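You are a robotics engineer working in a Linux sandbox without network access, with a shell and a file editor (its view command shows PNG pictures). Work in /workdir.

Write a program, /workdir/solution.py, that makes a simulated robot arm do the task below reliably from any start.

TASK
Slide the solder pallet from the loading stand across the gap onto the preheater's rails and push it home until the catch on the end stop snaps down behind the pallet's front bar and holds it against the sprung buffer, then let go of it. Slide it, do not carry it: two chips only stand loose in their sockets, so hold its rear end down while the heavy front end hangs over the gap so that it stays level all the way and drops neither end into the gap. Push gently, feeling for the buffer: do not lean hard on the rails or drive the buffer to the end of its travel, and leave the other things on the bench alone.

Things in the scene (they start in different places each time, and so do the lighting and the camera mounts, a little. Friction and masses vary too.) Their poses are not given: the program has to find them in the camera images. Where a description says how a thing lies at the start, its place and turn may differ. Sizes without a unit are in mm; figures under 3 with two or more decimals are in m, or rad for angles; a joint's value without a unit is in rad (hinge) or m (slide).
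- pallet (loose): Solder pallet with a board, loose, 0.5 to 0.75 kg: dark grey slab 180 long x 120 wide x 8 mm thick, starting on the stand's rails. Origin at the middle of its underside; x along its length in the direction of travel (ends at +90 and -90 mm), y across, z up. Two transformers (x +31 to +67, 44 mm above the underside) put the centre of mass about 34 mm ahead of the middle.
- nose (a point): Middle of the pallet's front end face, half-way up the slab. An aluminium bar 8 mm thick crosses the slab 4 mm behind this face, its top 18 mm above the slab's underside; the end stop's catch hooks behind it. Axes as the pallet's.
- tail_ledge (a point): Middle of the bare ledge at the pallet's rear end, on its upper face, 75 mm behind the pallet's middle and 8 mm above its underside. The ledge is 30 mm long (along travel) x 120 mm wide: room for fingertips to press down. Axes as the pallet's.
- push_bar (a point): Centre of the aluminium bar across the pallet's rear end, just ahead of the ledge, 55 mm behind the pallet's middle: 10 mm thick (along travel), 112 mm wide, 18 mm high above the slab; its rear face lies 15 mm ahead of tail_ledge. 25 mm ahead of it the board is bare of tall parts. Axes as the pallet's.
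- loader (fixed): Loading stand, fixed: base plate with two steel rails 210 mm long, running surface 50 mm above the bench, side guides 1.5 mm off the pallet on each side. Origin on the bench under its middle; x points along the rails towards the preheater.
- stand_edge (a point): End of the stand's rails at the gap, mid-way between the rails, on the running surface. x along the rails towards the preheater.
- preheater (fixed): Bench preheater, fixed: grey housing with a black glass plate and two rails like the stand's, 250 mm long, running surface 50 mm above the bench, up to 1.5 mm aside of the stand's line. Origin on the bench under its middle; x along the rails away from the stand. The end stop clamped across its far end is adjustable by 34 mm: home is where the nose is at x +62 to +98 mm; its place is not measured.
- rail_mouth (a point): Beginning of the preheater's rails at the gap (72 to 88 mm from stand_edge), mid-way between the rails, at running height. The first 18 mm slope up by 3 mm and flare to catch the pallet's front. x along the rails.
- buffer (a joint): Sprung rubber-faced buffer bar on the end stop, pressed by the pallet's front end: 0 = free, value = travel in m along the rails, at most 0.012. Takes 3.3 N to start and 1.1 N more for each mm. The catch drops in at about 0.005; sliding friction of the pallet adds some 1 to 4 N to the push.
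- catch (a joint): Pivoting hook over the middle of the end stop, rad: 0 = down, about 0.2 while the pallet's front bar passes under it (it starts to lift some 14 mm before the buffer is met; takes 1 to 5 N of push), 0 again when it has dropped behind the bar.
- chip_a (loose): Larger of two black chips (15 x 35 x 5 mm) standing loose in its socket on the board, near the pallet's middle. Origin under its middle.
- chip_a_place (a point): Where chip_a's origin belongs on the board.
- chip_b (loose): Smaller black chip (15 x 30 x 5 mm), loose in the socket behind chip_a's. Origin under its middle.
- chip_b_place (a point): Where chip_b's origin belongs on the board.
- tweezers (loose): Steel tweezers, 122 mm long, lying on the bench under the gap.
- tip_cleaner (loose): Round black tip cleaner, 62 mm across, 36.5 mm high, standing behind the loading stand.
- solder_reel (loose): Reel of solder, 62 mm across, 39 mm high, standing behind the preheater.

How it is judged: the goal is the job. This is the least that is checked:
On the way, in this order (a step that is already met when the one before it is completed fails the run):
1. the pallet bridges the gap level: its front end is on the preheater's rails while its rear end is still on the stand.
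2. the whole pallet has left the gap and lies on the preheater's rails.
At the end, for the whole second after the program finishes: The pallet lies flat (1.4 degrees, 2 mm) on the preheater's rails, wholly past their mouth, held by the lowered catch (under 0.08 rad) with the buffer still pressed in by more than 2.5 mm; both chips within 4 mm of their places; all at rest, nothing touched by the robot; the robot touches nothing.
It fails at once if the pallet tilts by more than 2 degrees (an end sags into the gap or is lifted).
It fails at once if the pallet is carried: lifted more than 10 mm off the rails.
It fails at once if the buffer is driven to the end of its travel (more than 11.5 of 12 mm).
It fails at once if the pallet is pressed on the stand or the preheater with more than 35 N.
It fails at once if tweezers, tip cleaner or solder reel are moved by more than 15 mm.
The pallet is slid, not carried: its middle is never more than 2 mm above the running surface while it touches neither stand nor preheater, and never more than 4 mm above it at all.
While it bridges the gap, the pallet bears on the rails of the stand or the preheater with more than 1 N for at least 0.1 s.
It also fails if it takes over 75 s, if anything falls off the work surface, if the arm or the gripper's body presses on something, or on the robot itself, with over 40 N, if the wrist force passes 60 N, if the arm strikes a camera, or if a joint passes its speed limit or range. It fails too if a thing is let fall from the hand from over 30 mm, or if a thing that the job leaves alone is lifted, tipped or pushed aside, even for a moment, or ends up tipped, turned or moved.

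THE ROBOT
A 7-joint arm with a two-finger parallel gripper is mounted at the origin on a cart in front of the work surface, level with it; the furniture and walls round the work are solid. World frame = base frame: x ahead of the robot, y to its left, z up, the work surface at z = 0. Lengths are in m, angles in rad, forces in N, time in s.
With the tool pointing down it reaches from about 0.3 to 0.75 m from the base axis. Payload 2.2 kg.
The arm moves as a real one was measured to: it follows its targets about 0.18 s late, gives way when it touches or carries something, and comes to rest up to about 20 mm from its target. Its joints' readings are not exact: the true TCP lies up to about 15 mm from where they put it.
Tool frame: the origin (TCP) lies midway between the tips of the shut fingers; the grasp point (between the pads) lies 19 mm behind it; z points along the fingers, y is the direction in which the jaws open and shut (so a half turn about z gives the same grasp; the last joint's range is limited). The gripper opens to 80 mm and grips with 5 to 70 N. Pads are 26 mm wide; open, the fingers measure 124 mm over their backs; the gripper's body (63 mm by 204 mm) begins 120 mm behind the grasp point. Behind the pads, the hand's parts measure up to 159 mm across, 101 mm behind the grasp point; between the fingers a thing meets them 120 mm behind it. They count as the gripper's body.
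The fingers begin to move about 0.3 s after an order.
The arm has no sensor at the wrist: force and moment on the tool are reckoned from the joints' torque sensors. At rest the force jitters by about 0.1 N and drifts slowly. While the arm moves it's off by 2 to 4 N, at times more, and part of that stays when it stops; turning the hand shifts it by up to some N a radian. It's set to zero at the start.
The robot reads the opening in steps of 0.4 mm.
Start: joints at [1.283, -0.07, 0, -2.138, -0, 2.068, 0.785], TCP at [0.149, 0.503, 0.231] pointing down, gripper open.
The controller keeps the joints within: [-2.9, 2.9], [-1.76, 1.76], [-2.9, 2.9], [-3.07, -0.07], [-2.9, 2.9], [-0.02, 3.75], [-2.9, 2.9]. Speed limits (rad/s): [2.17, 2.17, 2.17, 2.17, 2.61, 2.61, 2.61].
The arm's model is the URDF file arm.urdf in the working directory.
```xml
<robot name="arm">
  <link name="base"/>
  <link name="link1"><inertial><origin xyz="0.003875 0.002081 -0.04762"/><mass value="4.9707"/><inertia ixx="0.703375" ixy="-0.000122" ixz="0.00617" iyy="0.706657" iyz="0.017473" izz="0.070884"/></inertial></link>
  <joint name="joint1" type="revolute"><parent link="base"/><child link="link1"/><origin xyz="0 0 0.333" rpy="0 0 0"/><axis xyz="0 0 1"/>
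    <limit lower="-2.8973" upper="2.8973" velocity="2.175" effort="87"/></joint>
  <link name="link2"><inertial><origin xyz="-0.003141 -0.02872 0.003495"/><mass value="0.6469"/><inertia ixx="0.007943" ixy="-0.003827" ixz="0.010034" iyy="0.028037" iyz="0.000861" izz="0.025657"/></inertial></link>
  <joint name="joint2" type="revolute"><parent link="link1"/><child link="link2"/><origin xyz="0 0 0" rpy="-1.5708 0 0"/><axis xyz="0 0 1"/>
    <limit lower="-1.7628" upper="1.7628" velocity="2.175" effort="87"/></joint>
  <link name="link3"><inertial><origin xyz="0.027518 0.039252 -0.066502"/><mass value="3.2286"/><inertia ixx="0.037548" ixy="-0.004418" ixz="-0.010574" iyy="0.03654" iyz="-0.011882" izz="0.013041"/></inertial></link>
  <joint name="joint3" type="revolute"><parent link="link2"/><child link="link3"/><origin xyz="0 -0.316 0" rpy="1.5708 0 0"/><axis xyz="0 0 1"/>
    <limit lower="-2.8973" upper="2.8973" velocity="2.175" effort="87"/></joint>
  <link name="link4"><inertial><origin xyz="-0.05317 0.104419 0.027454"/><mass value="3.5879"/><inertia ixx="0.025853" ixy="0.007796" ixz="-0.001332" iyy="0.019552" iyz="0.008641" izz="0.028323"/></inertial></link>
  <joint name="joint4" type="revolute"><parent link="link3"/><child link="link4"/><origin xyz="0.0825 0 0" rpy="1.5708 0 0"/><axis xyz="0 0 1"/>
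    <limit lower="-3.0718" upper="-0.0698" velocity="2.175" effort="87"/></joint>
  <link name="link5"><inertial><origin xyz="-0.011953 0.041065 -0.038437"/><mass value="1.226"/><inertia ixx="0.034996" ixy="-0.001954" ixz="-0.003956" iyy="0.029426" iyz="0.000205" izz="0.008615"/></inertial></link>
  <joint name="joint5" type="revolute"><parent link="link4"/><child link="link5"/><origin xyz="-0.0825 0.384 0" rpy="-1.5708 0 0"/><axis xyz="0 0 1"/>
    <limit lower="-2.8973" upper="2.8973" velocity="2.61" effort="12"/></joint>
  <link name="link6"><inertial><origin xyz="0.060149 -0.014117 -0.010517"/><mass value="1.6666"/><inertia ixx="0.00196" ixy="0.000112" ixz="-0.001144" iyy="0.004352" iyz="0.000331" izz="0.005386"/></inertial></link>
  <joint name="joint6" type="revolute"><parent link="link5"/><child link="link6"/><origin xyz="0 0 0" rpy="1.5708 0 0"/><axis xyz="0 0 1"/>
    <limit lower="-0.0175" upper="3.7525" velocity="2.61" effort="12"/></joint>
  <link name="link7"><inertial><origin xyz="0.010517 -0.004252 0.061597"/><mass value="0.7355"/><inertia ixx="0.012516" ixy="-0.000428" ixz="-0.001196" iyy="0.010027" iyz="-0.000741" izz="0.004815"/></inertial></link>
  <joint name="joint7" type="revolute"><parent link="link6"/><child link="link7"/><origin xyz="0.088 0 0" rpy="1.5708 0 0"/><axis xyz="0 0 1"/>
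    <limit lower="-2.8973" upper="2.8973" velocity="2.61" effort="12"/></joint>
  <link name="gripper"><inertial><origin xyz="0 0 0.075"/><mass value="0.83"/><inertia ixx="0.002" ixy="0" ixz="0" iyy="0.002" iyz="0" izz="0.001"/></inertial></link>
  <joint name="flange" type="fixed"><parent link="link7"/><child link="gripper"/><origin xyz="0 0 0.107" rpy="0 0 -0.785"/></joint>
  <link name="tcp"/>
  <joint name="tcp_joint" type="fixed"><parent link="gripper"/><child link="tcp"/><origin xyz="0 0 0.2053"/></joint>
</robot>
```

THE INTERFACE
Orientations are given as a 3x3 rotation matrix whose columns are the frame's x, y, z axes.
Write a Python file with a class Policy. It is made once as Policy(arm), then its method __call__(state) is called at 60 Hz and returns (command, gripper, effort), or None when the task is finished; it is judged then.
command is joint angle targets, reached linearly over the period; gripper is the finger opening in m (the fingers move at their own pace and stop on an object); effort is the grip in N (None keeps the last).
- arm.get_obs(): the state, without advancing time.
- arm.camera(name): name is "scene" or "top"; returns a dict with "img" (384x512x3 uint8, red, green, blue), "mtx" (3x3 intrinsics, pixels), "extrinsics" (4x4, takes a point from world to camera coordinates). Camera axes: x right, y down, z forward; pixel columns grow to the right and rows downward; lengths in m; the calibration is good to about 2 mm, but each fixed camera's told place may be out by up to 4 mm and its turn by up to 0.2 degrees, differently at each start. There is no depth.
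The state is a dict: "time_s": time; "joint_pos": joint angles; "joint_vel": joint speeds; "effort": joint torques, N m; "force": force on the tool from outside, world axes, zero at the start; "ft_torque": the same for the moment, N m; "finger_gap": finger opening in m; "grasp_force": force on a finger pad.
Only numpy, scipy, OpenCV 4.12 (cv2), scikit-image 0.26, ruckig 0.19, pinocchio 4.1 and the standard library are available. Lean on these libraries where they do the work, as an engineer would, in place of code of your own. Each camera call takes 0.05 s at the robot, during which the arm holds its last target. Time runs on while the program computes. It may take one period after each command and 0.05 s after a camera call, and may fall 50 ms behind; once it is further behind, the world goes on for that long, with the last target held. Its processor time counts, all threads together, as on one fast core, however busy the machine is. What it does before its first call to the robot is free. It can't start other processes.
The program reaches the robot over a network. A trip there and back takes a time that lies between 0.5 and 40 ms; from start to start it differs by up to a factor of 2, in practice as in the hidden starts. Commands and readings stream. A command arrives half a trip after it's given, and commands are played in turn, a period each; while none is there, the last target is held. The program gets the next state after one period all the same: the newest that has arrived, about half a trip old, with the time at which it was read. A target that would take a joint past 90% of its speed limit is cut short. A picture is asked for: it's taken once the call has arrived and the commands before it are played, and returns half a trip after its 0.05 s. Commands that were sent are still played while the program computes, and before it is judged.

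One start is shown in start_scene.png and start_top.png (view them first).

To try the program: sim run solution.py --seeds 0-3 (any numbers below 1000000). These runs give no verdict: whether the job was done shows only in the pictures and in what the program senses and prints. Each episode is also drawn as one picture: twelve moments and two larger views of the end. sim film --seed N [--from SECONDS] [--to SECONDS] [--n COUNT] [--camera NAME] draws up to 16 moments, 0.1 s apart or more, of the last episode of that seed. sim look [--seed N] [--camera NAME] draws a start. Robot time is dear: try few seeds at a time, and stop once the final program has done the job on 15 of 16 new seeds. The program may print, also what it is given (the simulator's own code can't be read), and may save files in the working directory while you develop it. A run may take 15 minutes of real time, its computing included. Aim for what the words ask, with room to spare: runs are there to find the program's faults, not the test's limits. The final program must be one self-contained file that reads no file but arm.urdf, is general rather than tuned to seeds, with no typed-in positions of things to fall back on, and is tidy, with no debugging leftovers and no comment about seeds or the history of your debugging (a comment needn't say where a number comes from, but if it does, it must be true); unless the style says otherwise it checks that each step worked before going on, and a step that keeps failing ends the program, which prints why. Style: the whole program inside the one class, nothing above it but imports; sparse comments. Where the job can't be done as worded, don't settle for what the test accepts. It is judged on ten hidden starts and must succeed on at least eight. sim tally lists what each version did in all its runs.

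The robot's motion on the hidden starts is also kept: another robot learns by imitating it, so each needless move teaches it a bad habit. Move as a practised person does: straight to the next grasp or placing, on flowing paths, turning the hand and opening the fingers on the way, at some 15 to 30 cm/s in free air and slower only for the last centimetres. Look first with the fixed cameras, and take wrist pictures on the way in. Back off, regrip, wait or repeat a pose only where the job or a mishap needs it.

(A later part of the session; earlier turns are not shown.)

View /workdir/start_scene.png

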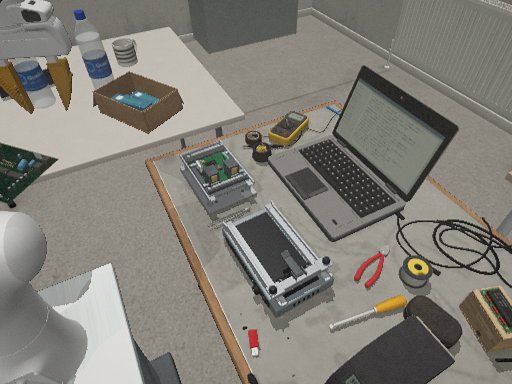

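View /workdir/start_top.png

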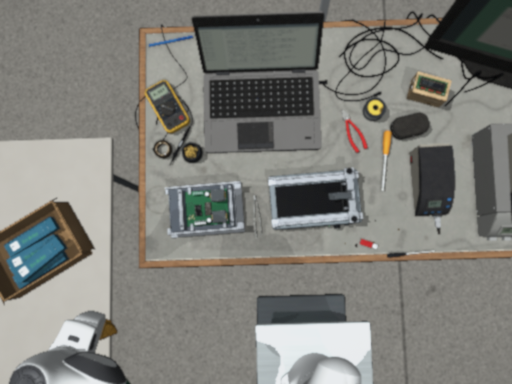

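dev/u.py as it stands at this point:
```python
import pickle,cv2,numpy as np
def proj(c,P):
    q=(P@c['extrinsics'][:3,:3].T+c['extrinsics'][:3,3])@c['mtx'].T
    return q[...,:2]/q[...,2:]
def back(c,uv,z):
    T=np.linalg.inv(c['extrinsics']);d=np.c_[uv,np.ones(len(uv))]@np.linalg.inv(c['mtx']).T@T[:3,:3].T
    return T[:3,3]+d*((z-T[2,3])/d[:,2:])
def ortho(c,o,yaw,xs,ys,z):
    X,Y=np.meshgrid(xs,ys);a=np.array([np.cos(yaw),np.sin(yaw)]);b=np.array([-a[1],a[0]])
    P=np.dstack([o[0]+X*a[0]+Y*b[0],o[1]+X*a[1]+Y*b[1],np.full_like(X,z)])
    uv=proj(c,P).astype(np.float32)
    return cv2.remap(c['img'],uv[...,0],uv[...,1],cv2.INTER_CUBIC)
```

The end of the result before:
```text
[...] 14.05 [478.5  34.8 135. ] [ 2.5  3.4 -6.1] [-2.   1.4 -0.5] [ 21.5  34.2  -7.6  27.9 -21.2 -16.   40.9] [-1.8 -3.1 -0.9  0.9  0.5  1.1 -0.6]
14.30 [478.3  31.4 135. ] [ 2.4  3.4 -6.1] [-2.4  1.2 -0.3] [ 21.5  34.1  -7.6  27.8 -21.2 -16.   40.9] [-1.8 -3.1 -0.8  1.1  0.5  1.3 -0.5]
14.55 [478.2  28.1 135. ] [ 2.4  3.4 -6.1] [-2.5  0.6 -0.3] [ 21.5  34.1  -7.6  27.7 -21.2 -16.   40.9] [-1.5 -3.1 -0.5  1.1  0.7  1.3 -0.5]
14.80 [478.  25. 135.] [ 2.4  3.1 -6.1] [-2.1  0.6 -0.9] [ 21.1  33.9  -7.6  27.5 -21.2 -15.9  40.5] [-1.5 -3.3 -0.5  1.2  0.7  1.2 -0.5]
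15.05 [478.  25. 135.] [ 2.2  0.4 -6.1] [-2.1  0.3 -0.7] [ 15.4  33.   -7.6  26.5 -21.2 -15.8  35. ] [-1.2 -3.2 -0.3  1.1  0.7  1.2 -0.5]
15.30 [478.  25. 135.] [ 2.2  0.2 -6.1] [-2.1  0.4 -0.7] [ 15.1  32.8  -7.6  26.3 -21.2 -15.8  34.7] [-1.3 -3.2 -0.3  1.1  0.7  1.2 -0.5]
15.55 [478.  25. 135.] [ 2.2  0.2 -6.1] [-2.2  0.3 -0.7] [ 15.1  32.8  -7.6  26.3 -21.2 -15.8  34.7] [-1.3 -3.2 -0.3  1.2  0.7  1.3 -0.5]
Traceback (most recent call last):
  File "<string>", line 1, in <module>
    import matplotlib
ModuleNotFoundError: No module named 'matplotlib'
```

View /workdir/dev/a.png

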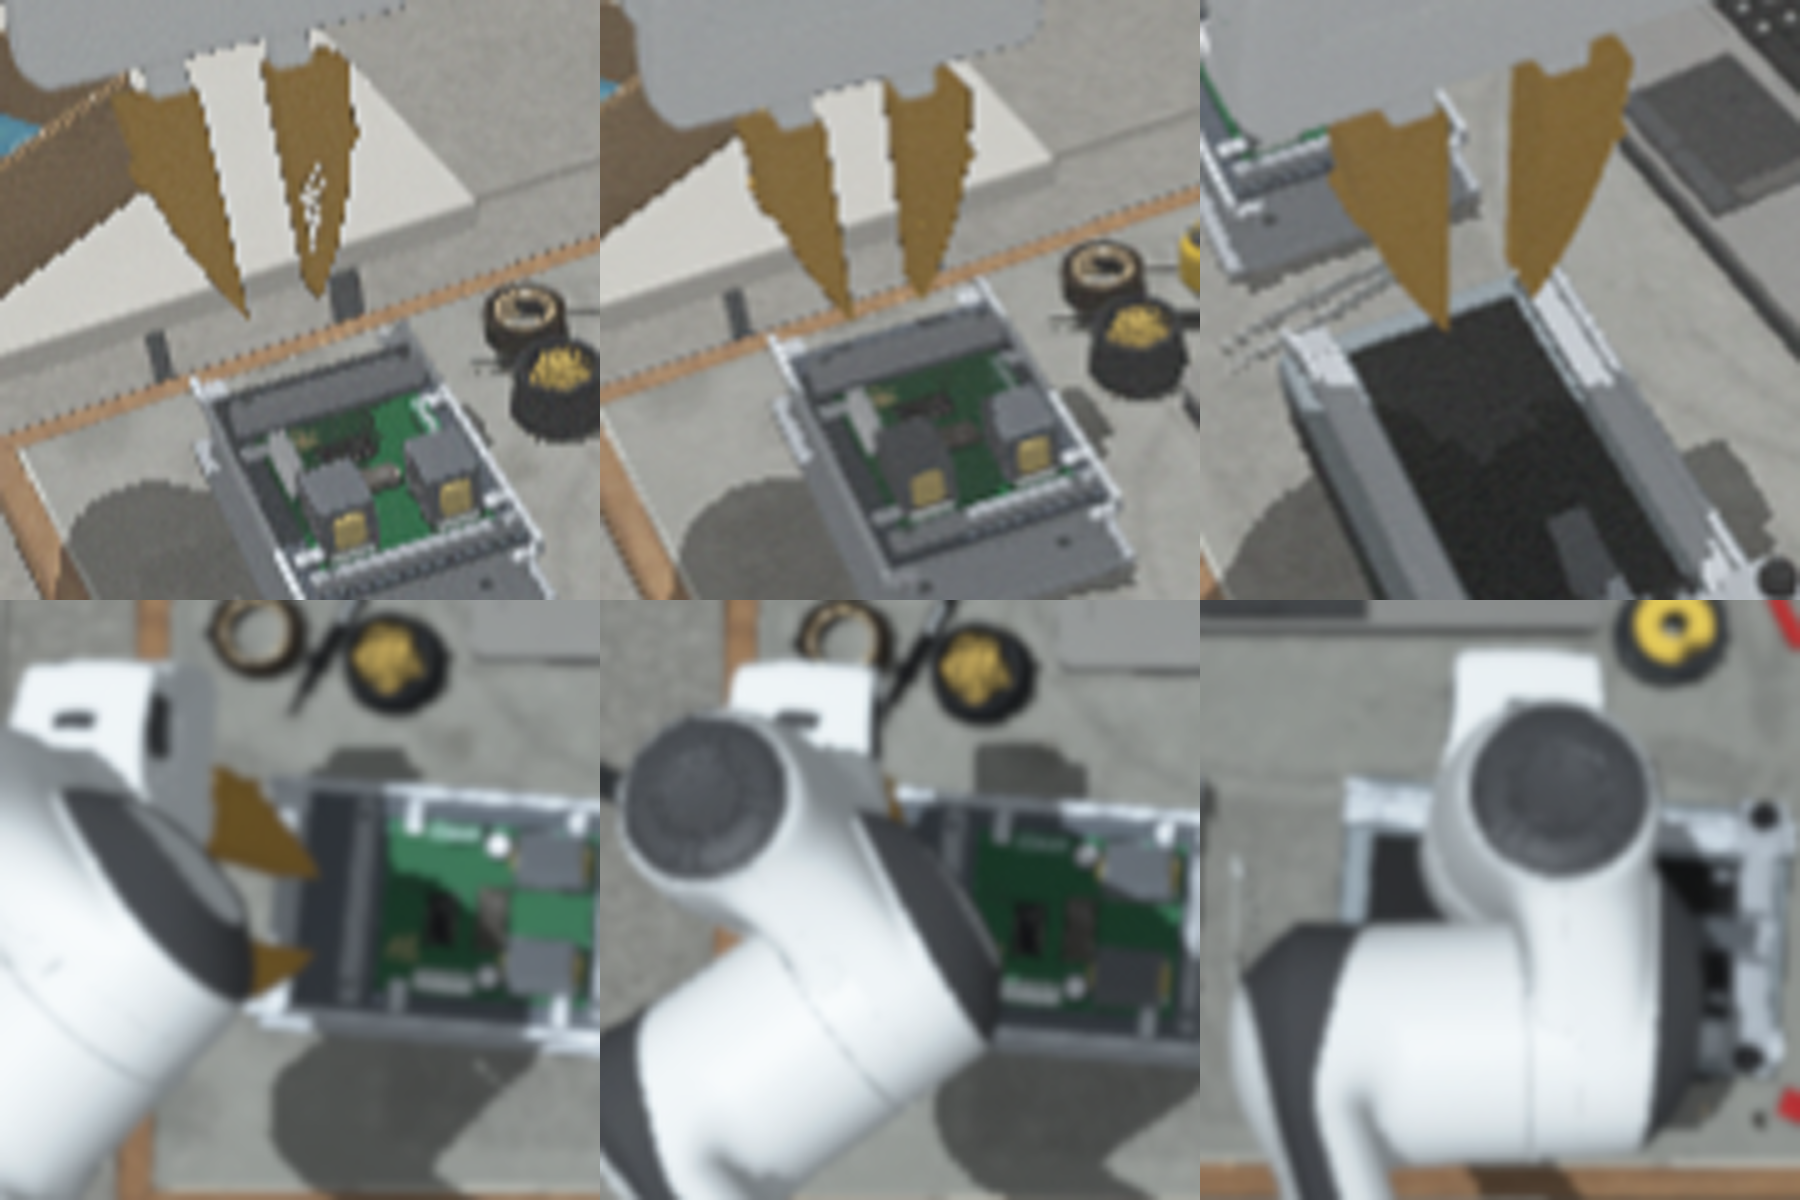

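```bash
cd /workdir; cat > dev/a2.py <<'E'
from u import *
import pinocchio as pin
log,pics=pickle.load(open('dev/e1.pkl','rb'))
m=pin.buildModelFromUrdf('arm.urdf');d=m.createData()
np.set_printoptions(precision=2,suppress=True,linewidth=200)
t=np.array([s['time_s'] for s,q in log]);Q=np.array([s['joint_pos'] for s,q in log]);V=np.array([s['joint_vel'] for s,q in log]);E=np.array([s['effort'] for s,q in log]);C=np.array([q for s,q in log]);F=np.array([s['force'] for s,q in log])
print(np.unique(np.diff(t).round(3),return_counts=True))
for fr in('gripper','tcp'):
 f=m.getFrameId(fr)
 for lag in(0,1,2,3,4):
  A=[];b=[]
  for i in range(5,len(t)):
    J=pin.computeFrameJacobian(m,d,Q[i],f,pin.LOCAL_WORLD_ALIGNED);e=C[i-lag]-Q[i];v=V[i]
    A.append(np.c_[np.diag(e),J[:3].T@J[:3]@e,J[3:].T@J[3:]@e,-np.diag(v),-J[:3].T@J[:3]@v,-J[3:].T@J[3:]@v,np.eye(7)])
    b.append(E[i]-pin.computeGeneralizedGravity(m,d,Q[i]))
  A=np.vstack(A);b=np.hstack(b);x=np.linalg.lstsq(A,b,rcond=None)[0]
  print(fr,lag,x,np.std((A@x-b).reshape(-1,7),0))
print(F[560:620].T)
f=m.getFrameId('tcp')
for st,p in pics:
    pin.framesForwardKinematics(m,d,st['joint_pos']);T=d.oMf[f];print(T.translation*1e3,T.rotation[:,2],T.rotation[:,1],st['finger_gap'],st['ft_torque'])
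E
python dev/a2.py
```

```text
(array([0.01, 0.02, 0.17, 0.17]), array([  1, 926,   1,   1]))
gripper 0 [ -15.8    20.85 -135.71   12.89   47.42   37.1     4.47  229.9    -6.1    -1.29    4.96   -8.28    2.93   11.75    9.25    1.59   35.19   -3.74   -1.46   -1.92    0.77    1.2    -0.4     0.49
   -0.5 ] [0.47 0.45 0.41 0.5  0.25 0.37 0.11]
gripper 1 [ -15.33   20.03 -127.48   13.98   47.85   38.27    5.02  259.74   -4.96   -1.02    4.6    -8.65    3.29   11.22    9.01    1.64   37.47   -3.4    -1.43   -1.82    0.73    1.17   -0.4     0.47
   -0.47] [0.46 0.45 0.41 0.49 0.23 0.34 0.1 ]
gripper 2 [ -14.45   18.8  -118.17   14.94   47.84   39.18    5.74  294.39   -3.48   -0.71    4.19   -9.36    3.58   10.56    8.65    1.7    39.7    -3.02   -1.38   -1.71    0.69    1.12   -0.4     0.45
   -0.42] [0.45 0.45 0.41 0.47 0.21 0.32 0.1 ]
gripper 3 [ -13.1    17.16 -107.49   15.69   47.39   39.82    6.62  334.28   -1.66   -0.36    3.74  -10.5     3.78    9.8     8.17    1.76   41.71   -2.62   -1.33   -1.59    0.63    1.06   -0.38    0.43
   -0.37] [0.44 0.44 0.41 0.46 0.19 0.29 0.09]
gripper 4 [-11.32  15.12 -95.1   16.17  46.52  40.19   7.61 379.61   0.5   -0.02   3.27 -11.95   3.87   8.94   7.59   1.8   43.32  -2.19  -1.26  -1.46   0.57   0.98  -0.37   0.4   -0.31] [0.43 0.44 0.41 0.45 0.17 0.27 0.09]
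tcp 0 [ 26.82  41.01 -36.02   9.3   54.12  44.21   5.33  92.85 -21.44   5.98   9.01 -18.74   1.37  13.51  11.2    1.53  13.94  -7.17  -1.09  -2.11  -0.21   1.45  -0.47   0.67  -0.68] [0.55 0.51 0.43 0.51 0.26 0.41 0.15]
tcp 1 [ 33.96  42.13 -31.63  10.13  55.18  46.25   5.23 105.56 -22.06   6.88   8.73 -17.63   1.68  13.08  11.11   1.46  14.96  -7.05  -0.98  -2.05  -0.24   1.45  -0.48   0.67  -0.7 ] [0.55 0.51 0.43 0.5  0.24 0.38 0.15]
tcp 2 [ 42.8   43.05 -26.84  10.86  55.89  48.14   5.1  120.28 -22.6    7.83   8.36 -16.74   1.93  12.52  10.9    1.4   15.97  -6.91  -0.86  -2.    -0.27   1.45  -0.49   0.68  -0.71] [0.55 0.51 0.44 0.48 0.22 0.36 0.15]
tcp 3 [ 53.45  43.76 -21.51  11.43  56.25  49.85   4.97 137.13 -23.04   8.77   7.89 -16.15   2.11  11.85  10.56   1.35  16.89  -6.73  -0.71  -1.93  -0.3    1.43  -0.49   0.68  -0.72] [0.54 0.51 0.45 0.47 0.21 0.33 0.15]
tcp 4 [ 65.73  44.24 -15.4   11.82  56.25  51.34   4.9  155.98 -23.34   9.58   7.35 -15.9    2.21  11.09  10.1    1.31  17.62  -6.51  -0.55  -1.87  -0.34   1.41  -0.49   0.69  -0.73] [0.54 0.51 0.46 0.45 0.2  0.31 0.15]
[[-2.26 -2.35 -2.54 -2.26 -2.1  -2.21 -1.82 -2.02 -2.41 -2.19 -1.85 -1.58 -1.44 -1.4  -1.77 -1.93 -1.97 -1.7  -2.13 -1.85 -2.24 -2.04 -2.44 -2.86 -2.93 -2.8  -2.32 -2.34 -2.07 -1.84 -1.34 -1.33
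  -1.3  -1.4  -1.81 -1.67 -1.48 -1.53 -1.46 -1.26 -1.12 -1.34 -1.27 -1.68 -1.78 -1.8  -1.53 -1.59 -1.44 -1.6  -1.18 -1.48 -1.68 -1.8  -2.04 -2.07 -1.77 -1.78 -1.68 -1.76]
 [ 0.02 -0.66 -0.95 -1.   -1.07 -1.04 -1.02 -1.22 -1.04 -1.39 -1.08 -0.91 -0.79 -0.73 -0.63 -1.01 -0.91 -0.99 -1.11 -1.23 -1.69 -1.71 -1.69 -1.46 -0.84 -0.41 -0.63  0.    0.09  0.3   0.5   0.51
   0.46  0.17 -0.01 -0.31 -0.32 -0.14 -0.64 -0.71 -0.41 -0.58 -0.23 -0.51 -0.4  -0.08  0.32  0.16  0.19  0.79  0.92  1.23  1.07  1.15  0.8   1.01  0.74  0.96  0.83  0.9 ]
 [-0.78 -0.5  -0.21 -0.52 -0.73 -0.86 -0.72 -0.77 -0.5  -0.62 -0.38 -0.11 -0.04  0.22 -0.15  0.13  0.59  1.15  1.05  0.91  0.84  0.7   0.41  0.22 -0.08  0.28  0.28  0.31  1.02  0.53  0.62  0.87
   0.36  0.38  0.01 -0.12 -0.03  0.06 -0.13 -0.14  0.12  0.2   0.26  0.35  0.57  0.22  0.22  0.21 -0.21 -0.24 -0.34 -0.25 -0.27 -0.51 -0.45 -0.15 -0.11 -0.06  0.04  0.18]]
[495.67 367.24 118.98] [-0.   -0.24 -0.97] [ 1.   -0.02  0.  ] 0.040112 [ 0.8  -0.03 -0.12]
[504.05 366.24  87.78] [-0.   -0.02 -1.  ] [ 1.   -0.01 -0.  ] 0.040112 [ 0.08  0.29 -0.  ]
[480.2   25.22 128.91] [-0.02 -0.02 -1.  ] [ 1.   -0.01 -0.02] 0.040112 [0.01 0.29 0.01]
```

```bash
cd /workdir; cat > dev/v3.py <<'E'
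from u import *
from scipy.ndimage import map_coordinates, gaussian_filter1d as gf
np.set_printoptions(precision=1,suppress=True,linewidth=220)
def samp(c,o,yaw,xs,ys,z):
    X,Y=np.meshgrid(xs,ys,indexing='ij');a=np.array([np.cos(yaw),np.sin(yaw)]);b=np.array([-a[1],a[0]])
    P=np.dstack([o[0]+X*a[0]+Y*b[0],o[1]+X*a[1]+Y*b[1],np.full_like(X,z)])
    uv=proj(c,P);return map_coordinates(c['img'].mean(2),[uv[...,1],uv[...,0]],order=1)
mm=lambda a,b,s=1:np.arange(a,b+1e-9,s)/1000
for i in range(8):
    d=pickle.load(open(f'dev/g{i}.pkl','rb'));c=d['top'][0];sc=d['scene'][0]
    f=c['img'].astype(int);m=((f[...,1]-np.maximum(f[...,0],f[...,2]))>15).astype(np.uint8)
    m=cv2.morphologyEx(m,cv2.MORPH_CLOSE,np.ones((11,11)))
    n,l,st,ce=cv2.connectedComponentsWithStats(m)
    k=max(range(1,n),key=lambda k:st[k,4])
    P=back(c,np.argwhere(l==k)[:,::-1],.06)[:,:2]
    r=cv2.minAreaRect((P*1000).astype(np.float32));o=np.array(r[0])/1000
    Y=np.radians(np.arange(0,360,1.))
    sco=[samp(c,o,y,mm(220,330,10),np.array([-.052,.052]),.05).mean()-samp(c,o,y,mm(220,330,10),mm(-33,33,11),.05).mean() for y in Y]
    yaw=Y[np.argmax(sco)];print(i,np.round(r[1]),np.degrees(yaw),max(sco))
    xs=mm(370,440,.5);ys=mm(-85,85,.5)
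    for cam in(c,sc):
        ys=mm(-75,75,.25);g=gf(samp(cam,o,yaw,mm(230,330,2),ys,.05).mean(0),4,order=1)
        print('   rails',ys[np.argmin(g[:200])]*1e3,ys[400+np.argmax(g[400:])]*1e3)
    pts=[]
    for side in(-1,1):
        rays=[]
        for cam in(c,sc):
            xs=mm(350,450,.5);ys=side*mm(48,90,.5)
            I=samp(cam,o,yaw,xs,ys,.085).astype(np.float32);D=cv2.GaussianBlur(I,(0,0),20)-cv2.GaussianBlur(I,(0,0),9)
            a,b=np.unravel_index(D.argmax(),D.shape);A=np.array([np.cos(yaw),np.sin(yaw)])
            pts.append((xs[a]*1e3,ys[b]*1e3,D.max()))
    print('   knobs',np.array(pts).ravel())
    for cam in(c,sc):
      xs=mm(-130,130,.25)
      for z,lo,hi in((.076,-85,-55),(.068,50,85)):
        I=samp(cam,o,yaw,xs,mm(-40,40,2),z).mean(1);g=gf(I,4,order=1);w=(xs>lo/1e3)&(xs<hi/1e3)
        print('   bar',xs[w][g[w].argmax()]*1e3,xs[w][g[w].argmin()]*1e3,end='')
      xs=mm(150,450,.25);I=samp(cam,o,yaw,xs,np.r_[mm(-28,-18),mm(18,28)],.05).mean(1);g=gf(I,4,order=1)
      print('  glass',xs[g[:400].argmin()]*1e3,'beam(z50)',xs[700+g[700:].argmax()]*1e3,end='')
      I=samp(cam,o,yaw,xs,np.r_[mm(-56,-46),mm(46,56)],.047).mean(1);g=gf(I,4,order=1)
      print('  mouth',xs[g[:400].argmax()]*1e3)
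E
python dev/v3.py
```

View /workdir/pics/film_9_0.png

```text
0 [114.  92.] 266.0 174.08288085600492
   rails -45.75 42.0
   rails -51.5 36.25
   knobs [391.  -68.5  53.1 396.5 -73.   48.1 392.   63.   50.6 398.   57.5  41.2]
   bar -75.25 -65.25   bar 61.25 71.0  glass 180.75 beam(z50) 386.25  mouth 164.25
   bar -79.0 -69.25   bar 60.75 68.25  glass 186.0 beam(z50) 372.75  mouth 162.5
1 [ 93. 115.] 273.0 163.13893633732002
   rails -44.75 46.0
   rails -43.75 42.75
   knobs [388.5 -67.   50.  378.5 -48.   60.9 388.5  64.5  51.2 399.5  64.5  64.6]
   bar -74.5 -64.75   bar 62.5 70.25  glass 180.0 beam(z50) 384.75  mouth 163.75
   bar -69.5 -59.5   bar 69.0 76.5  glass 191.75 beam(z50) 408.5  mouth 168.75
2 [ 90. 116.] 271.0 179.5434762924455
   rails -46.75 44.75
   rails -54.75 40.25
   knobs [394.5 -69.5  46.6 400.5 -76.5  58.5 394.5  63.5  50.6 400.5  48.   52.9]
   bar -75.0 -64.5   bar 63.75 71.75  glass 185.0 beam(z50) 388.5  mouth 167.0
   bar -76.25 -66.5   bar 63.0 70.25  glass 188.75 beam(z50) 375.5  mouth 165.25
3 [ 90. 114.] 271.0 148.97813218334306
   rails -46.0 41.75
   rails -48.25 38.75
   knobs [393.  -68.   41.7 376.  -48.   52.6 393.   63.5  44.6 395.   60.5  56.2]
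   bar -76.25 -67.0   bar 77.5 70.25  glass 175.5 beam(z50) 389.0  mouth 160.75
   bar -77.5 -67.25   bar 59.75 67.75  glass 179.25 beam(z50) 373.25  mouth 156.25
4 [ 93. 114.] 272.0 168.262427768583
   rails -43.0 45.0
   rails -42.0 44.75
   knobs [394.  -63.   51.2 401.  -61.5  58.8 393.   68.5  53.1 399.5  67.5  61. ]
   bar -74.0 -64.75   bar 62.5 70.75  glass 185.25 beam(z50) 389.25  mouth 169.25
   bar -74.75 -64.25   bar 63.5 71.5  glass 192.0 beam(z50) 408.25  mouth 159.0
5 [ 92. 115.] 272.0 178.55079914254065
   rails -43.25 43.75
   rails -43.25 44.0
   knobs [372.5 -64.   55.5 356.  -48.   51.4 371.   67.   57.4 378.   65.5  47. ]
   bar -74.25 -64.75   bar 62.0 71.0  glass 172.75 beam(z50) 367.0  mouth 157.0
   bar -75.25 -65.0   bar 63.0 71.0  glass 178.75 beam(z50) 396.25  mouth 157.0
6 [113.  87.] 269.0 146.34769827828376
   rails -44.75 48.0
   rails -45.25 49.75
   knobs [415.  -66.   41.1 394.5 -48.   59.  415.   65.5  44.  416.5  63.   57.5]
   bar -74.0 -64.75   bar 62.75 71.0  glass 199.5 beam(z50) 410.75  mouth 184.5
   bar -78.75 -68.5   bar 60.0 67.75  glass 201.25 beam(z50) 396.75  mouth 179.5
7 [113.  92.] 268.0 155.6561212559733
   rails -44.75 42.0
   rails -51.25 43.5
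   knobs [402.  -67.5  44.1 408.5 -73.5  50.7 403.5  63.5  44.2 410.5  56.   46.7]
   bar -74.5 -64.75   bar 62.5 71.25  glass 184.0 beam(z50) 397.5  mouth 168.5
   bar -73.0 -63.0   bar 64.5 72.5  glass 191.5 beam(z50) 385.75  mouth 159.5
```

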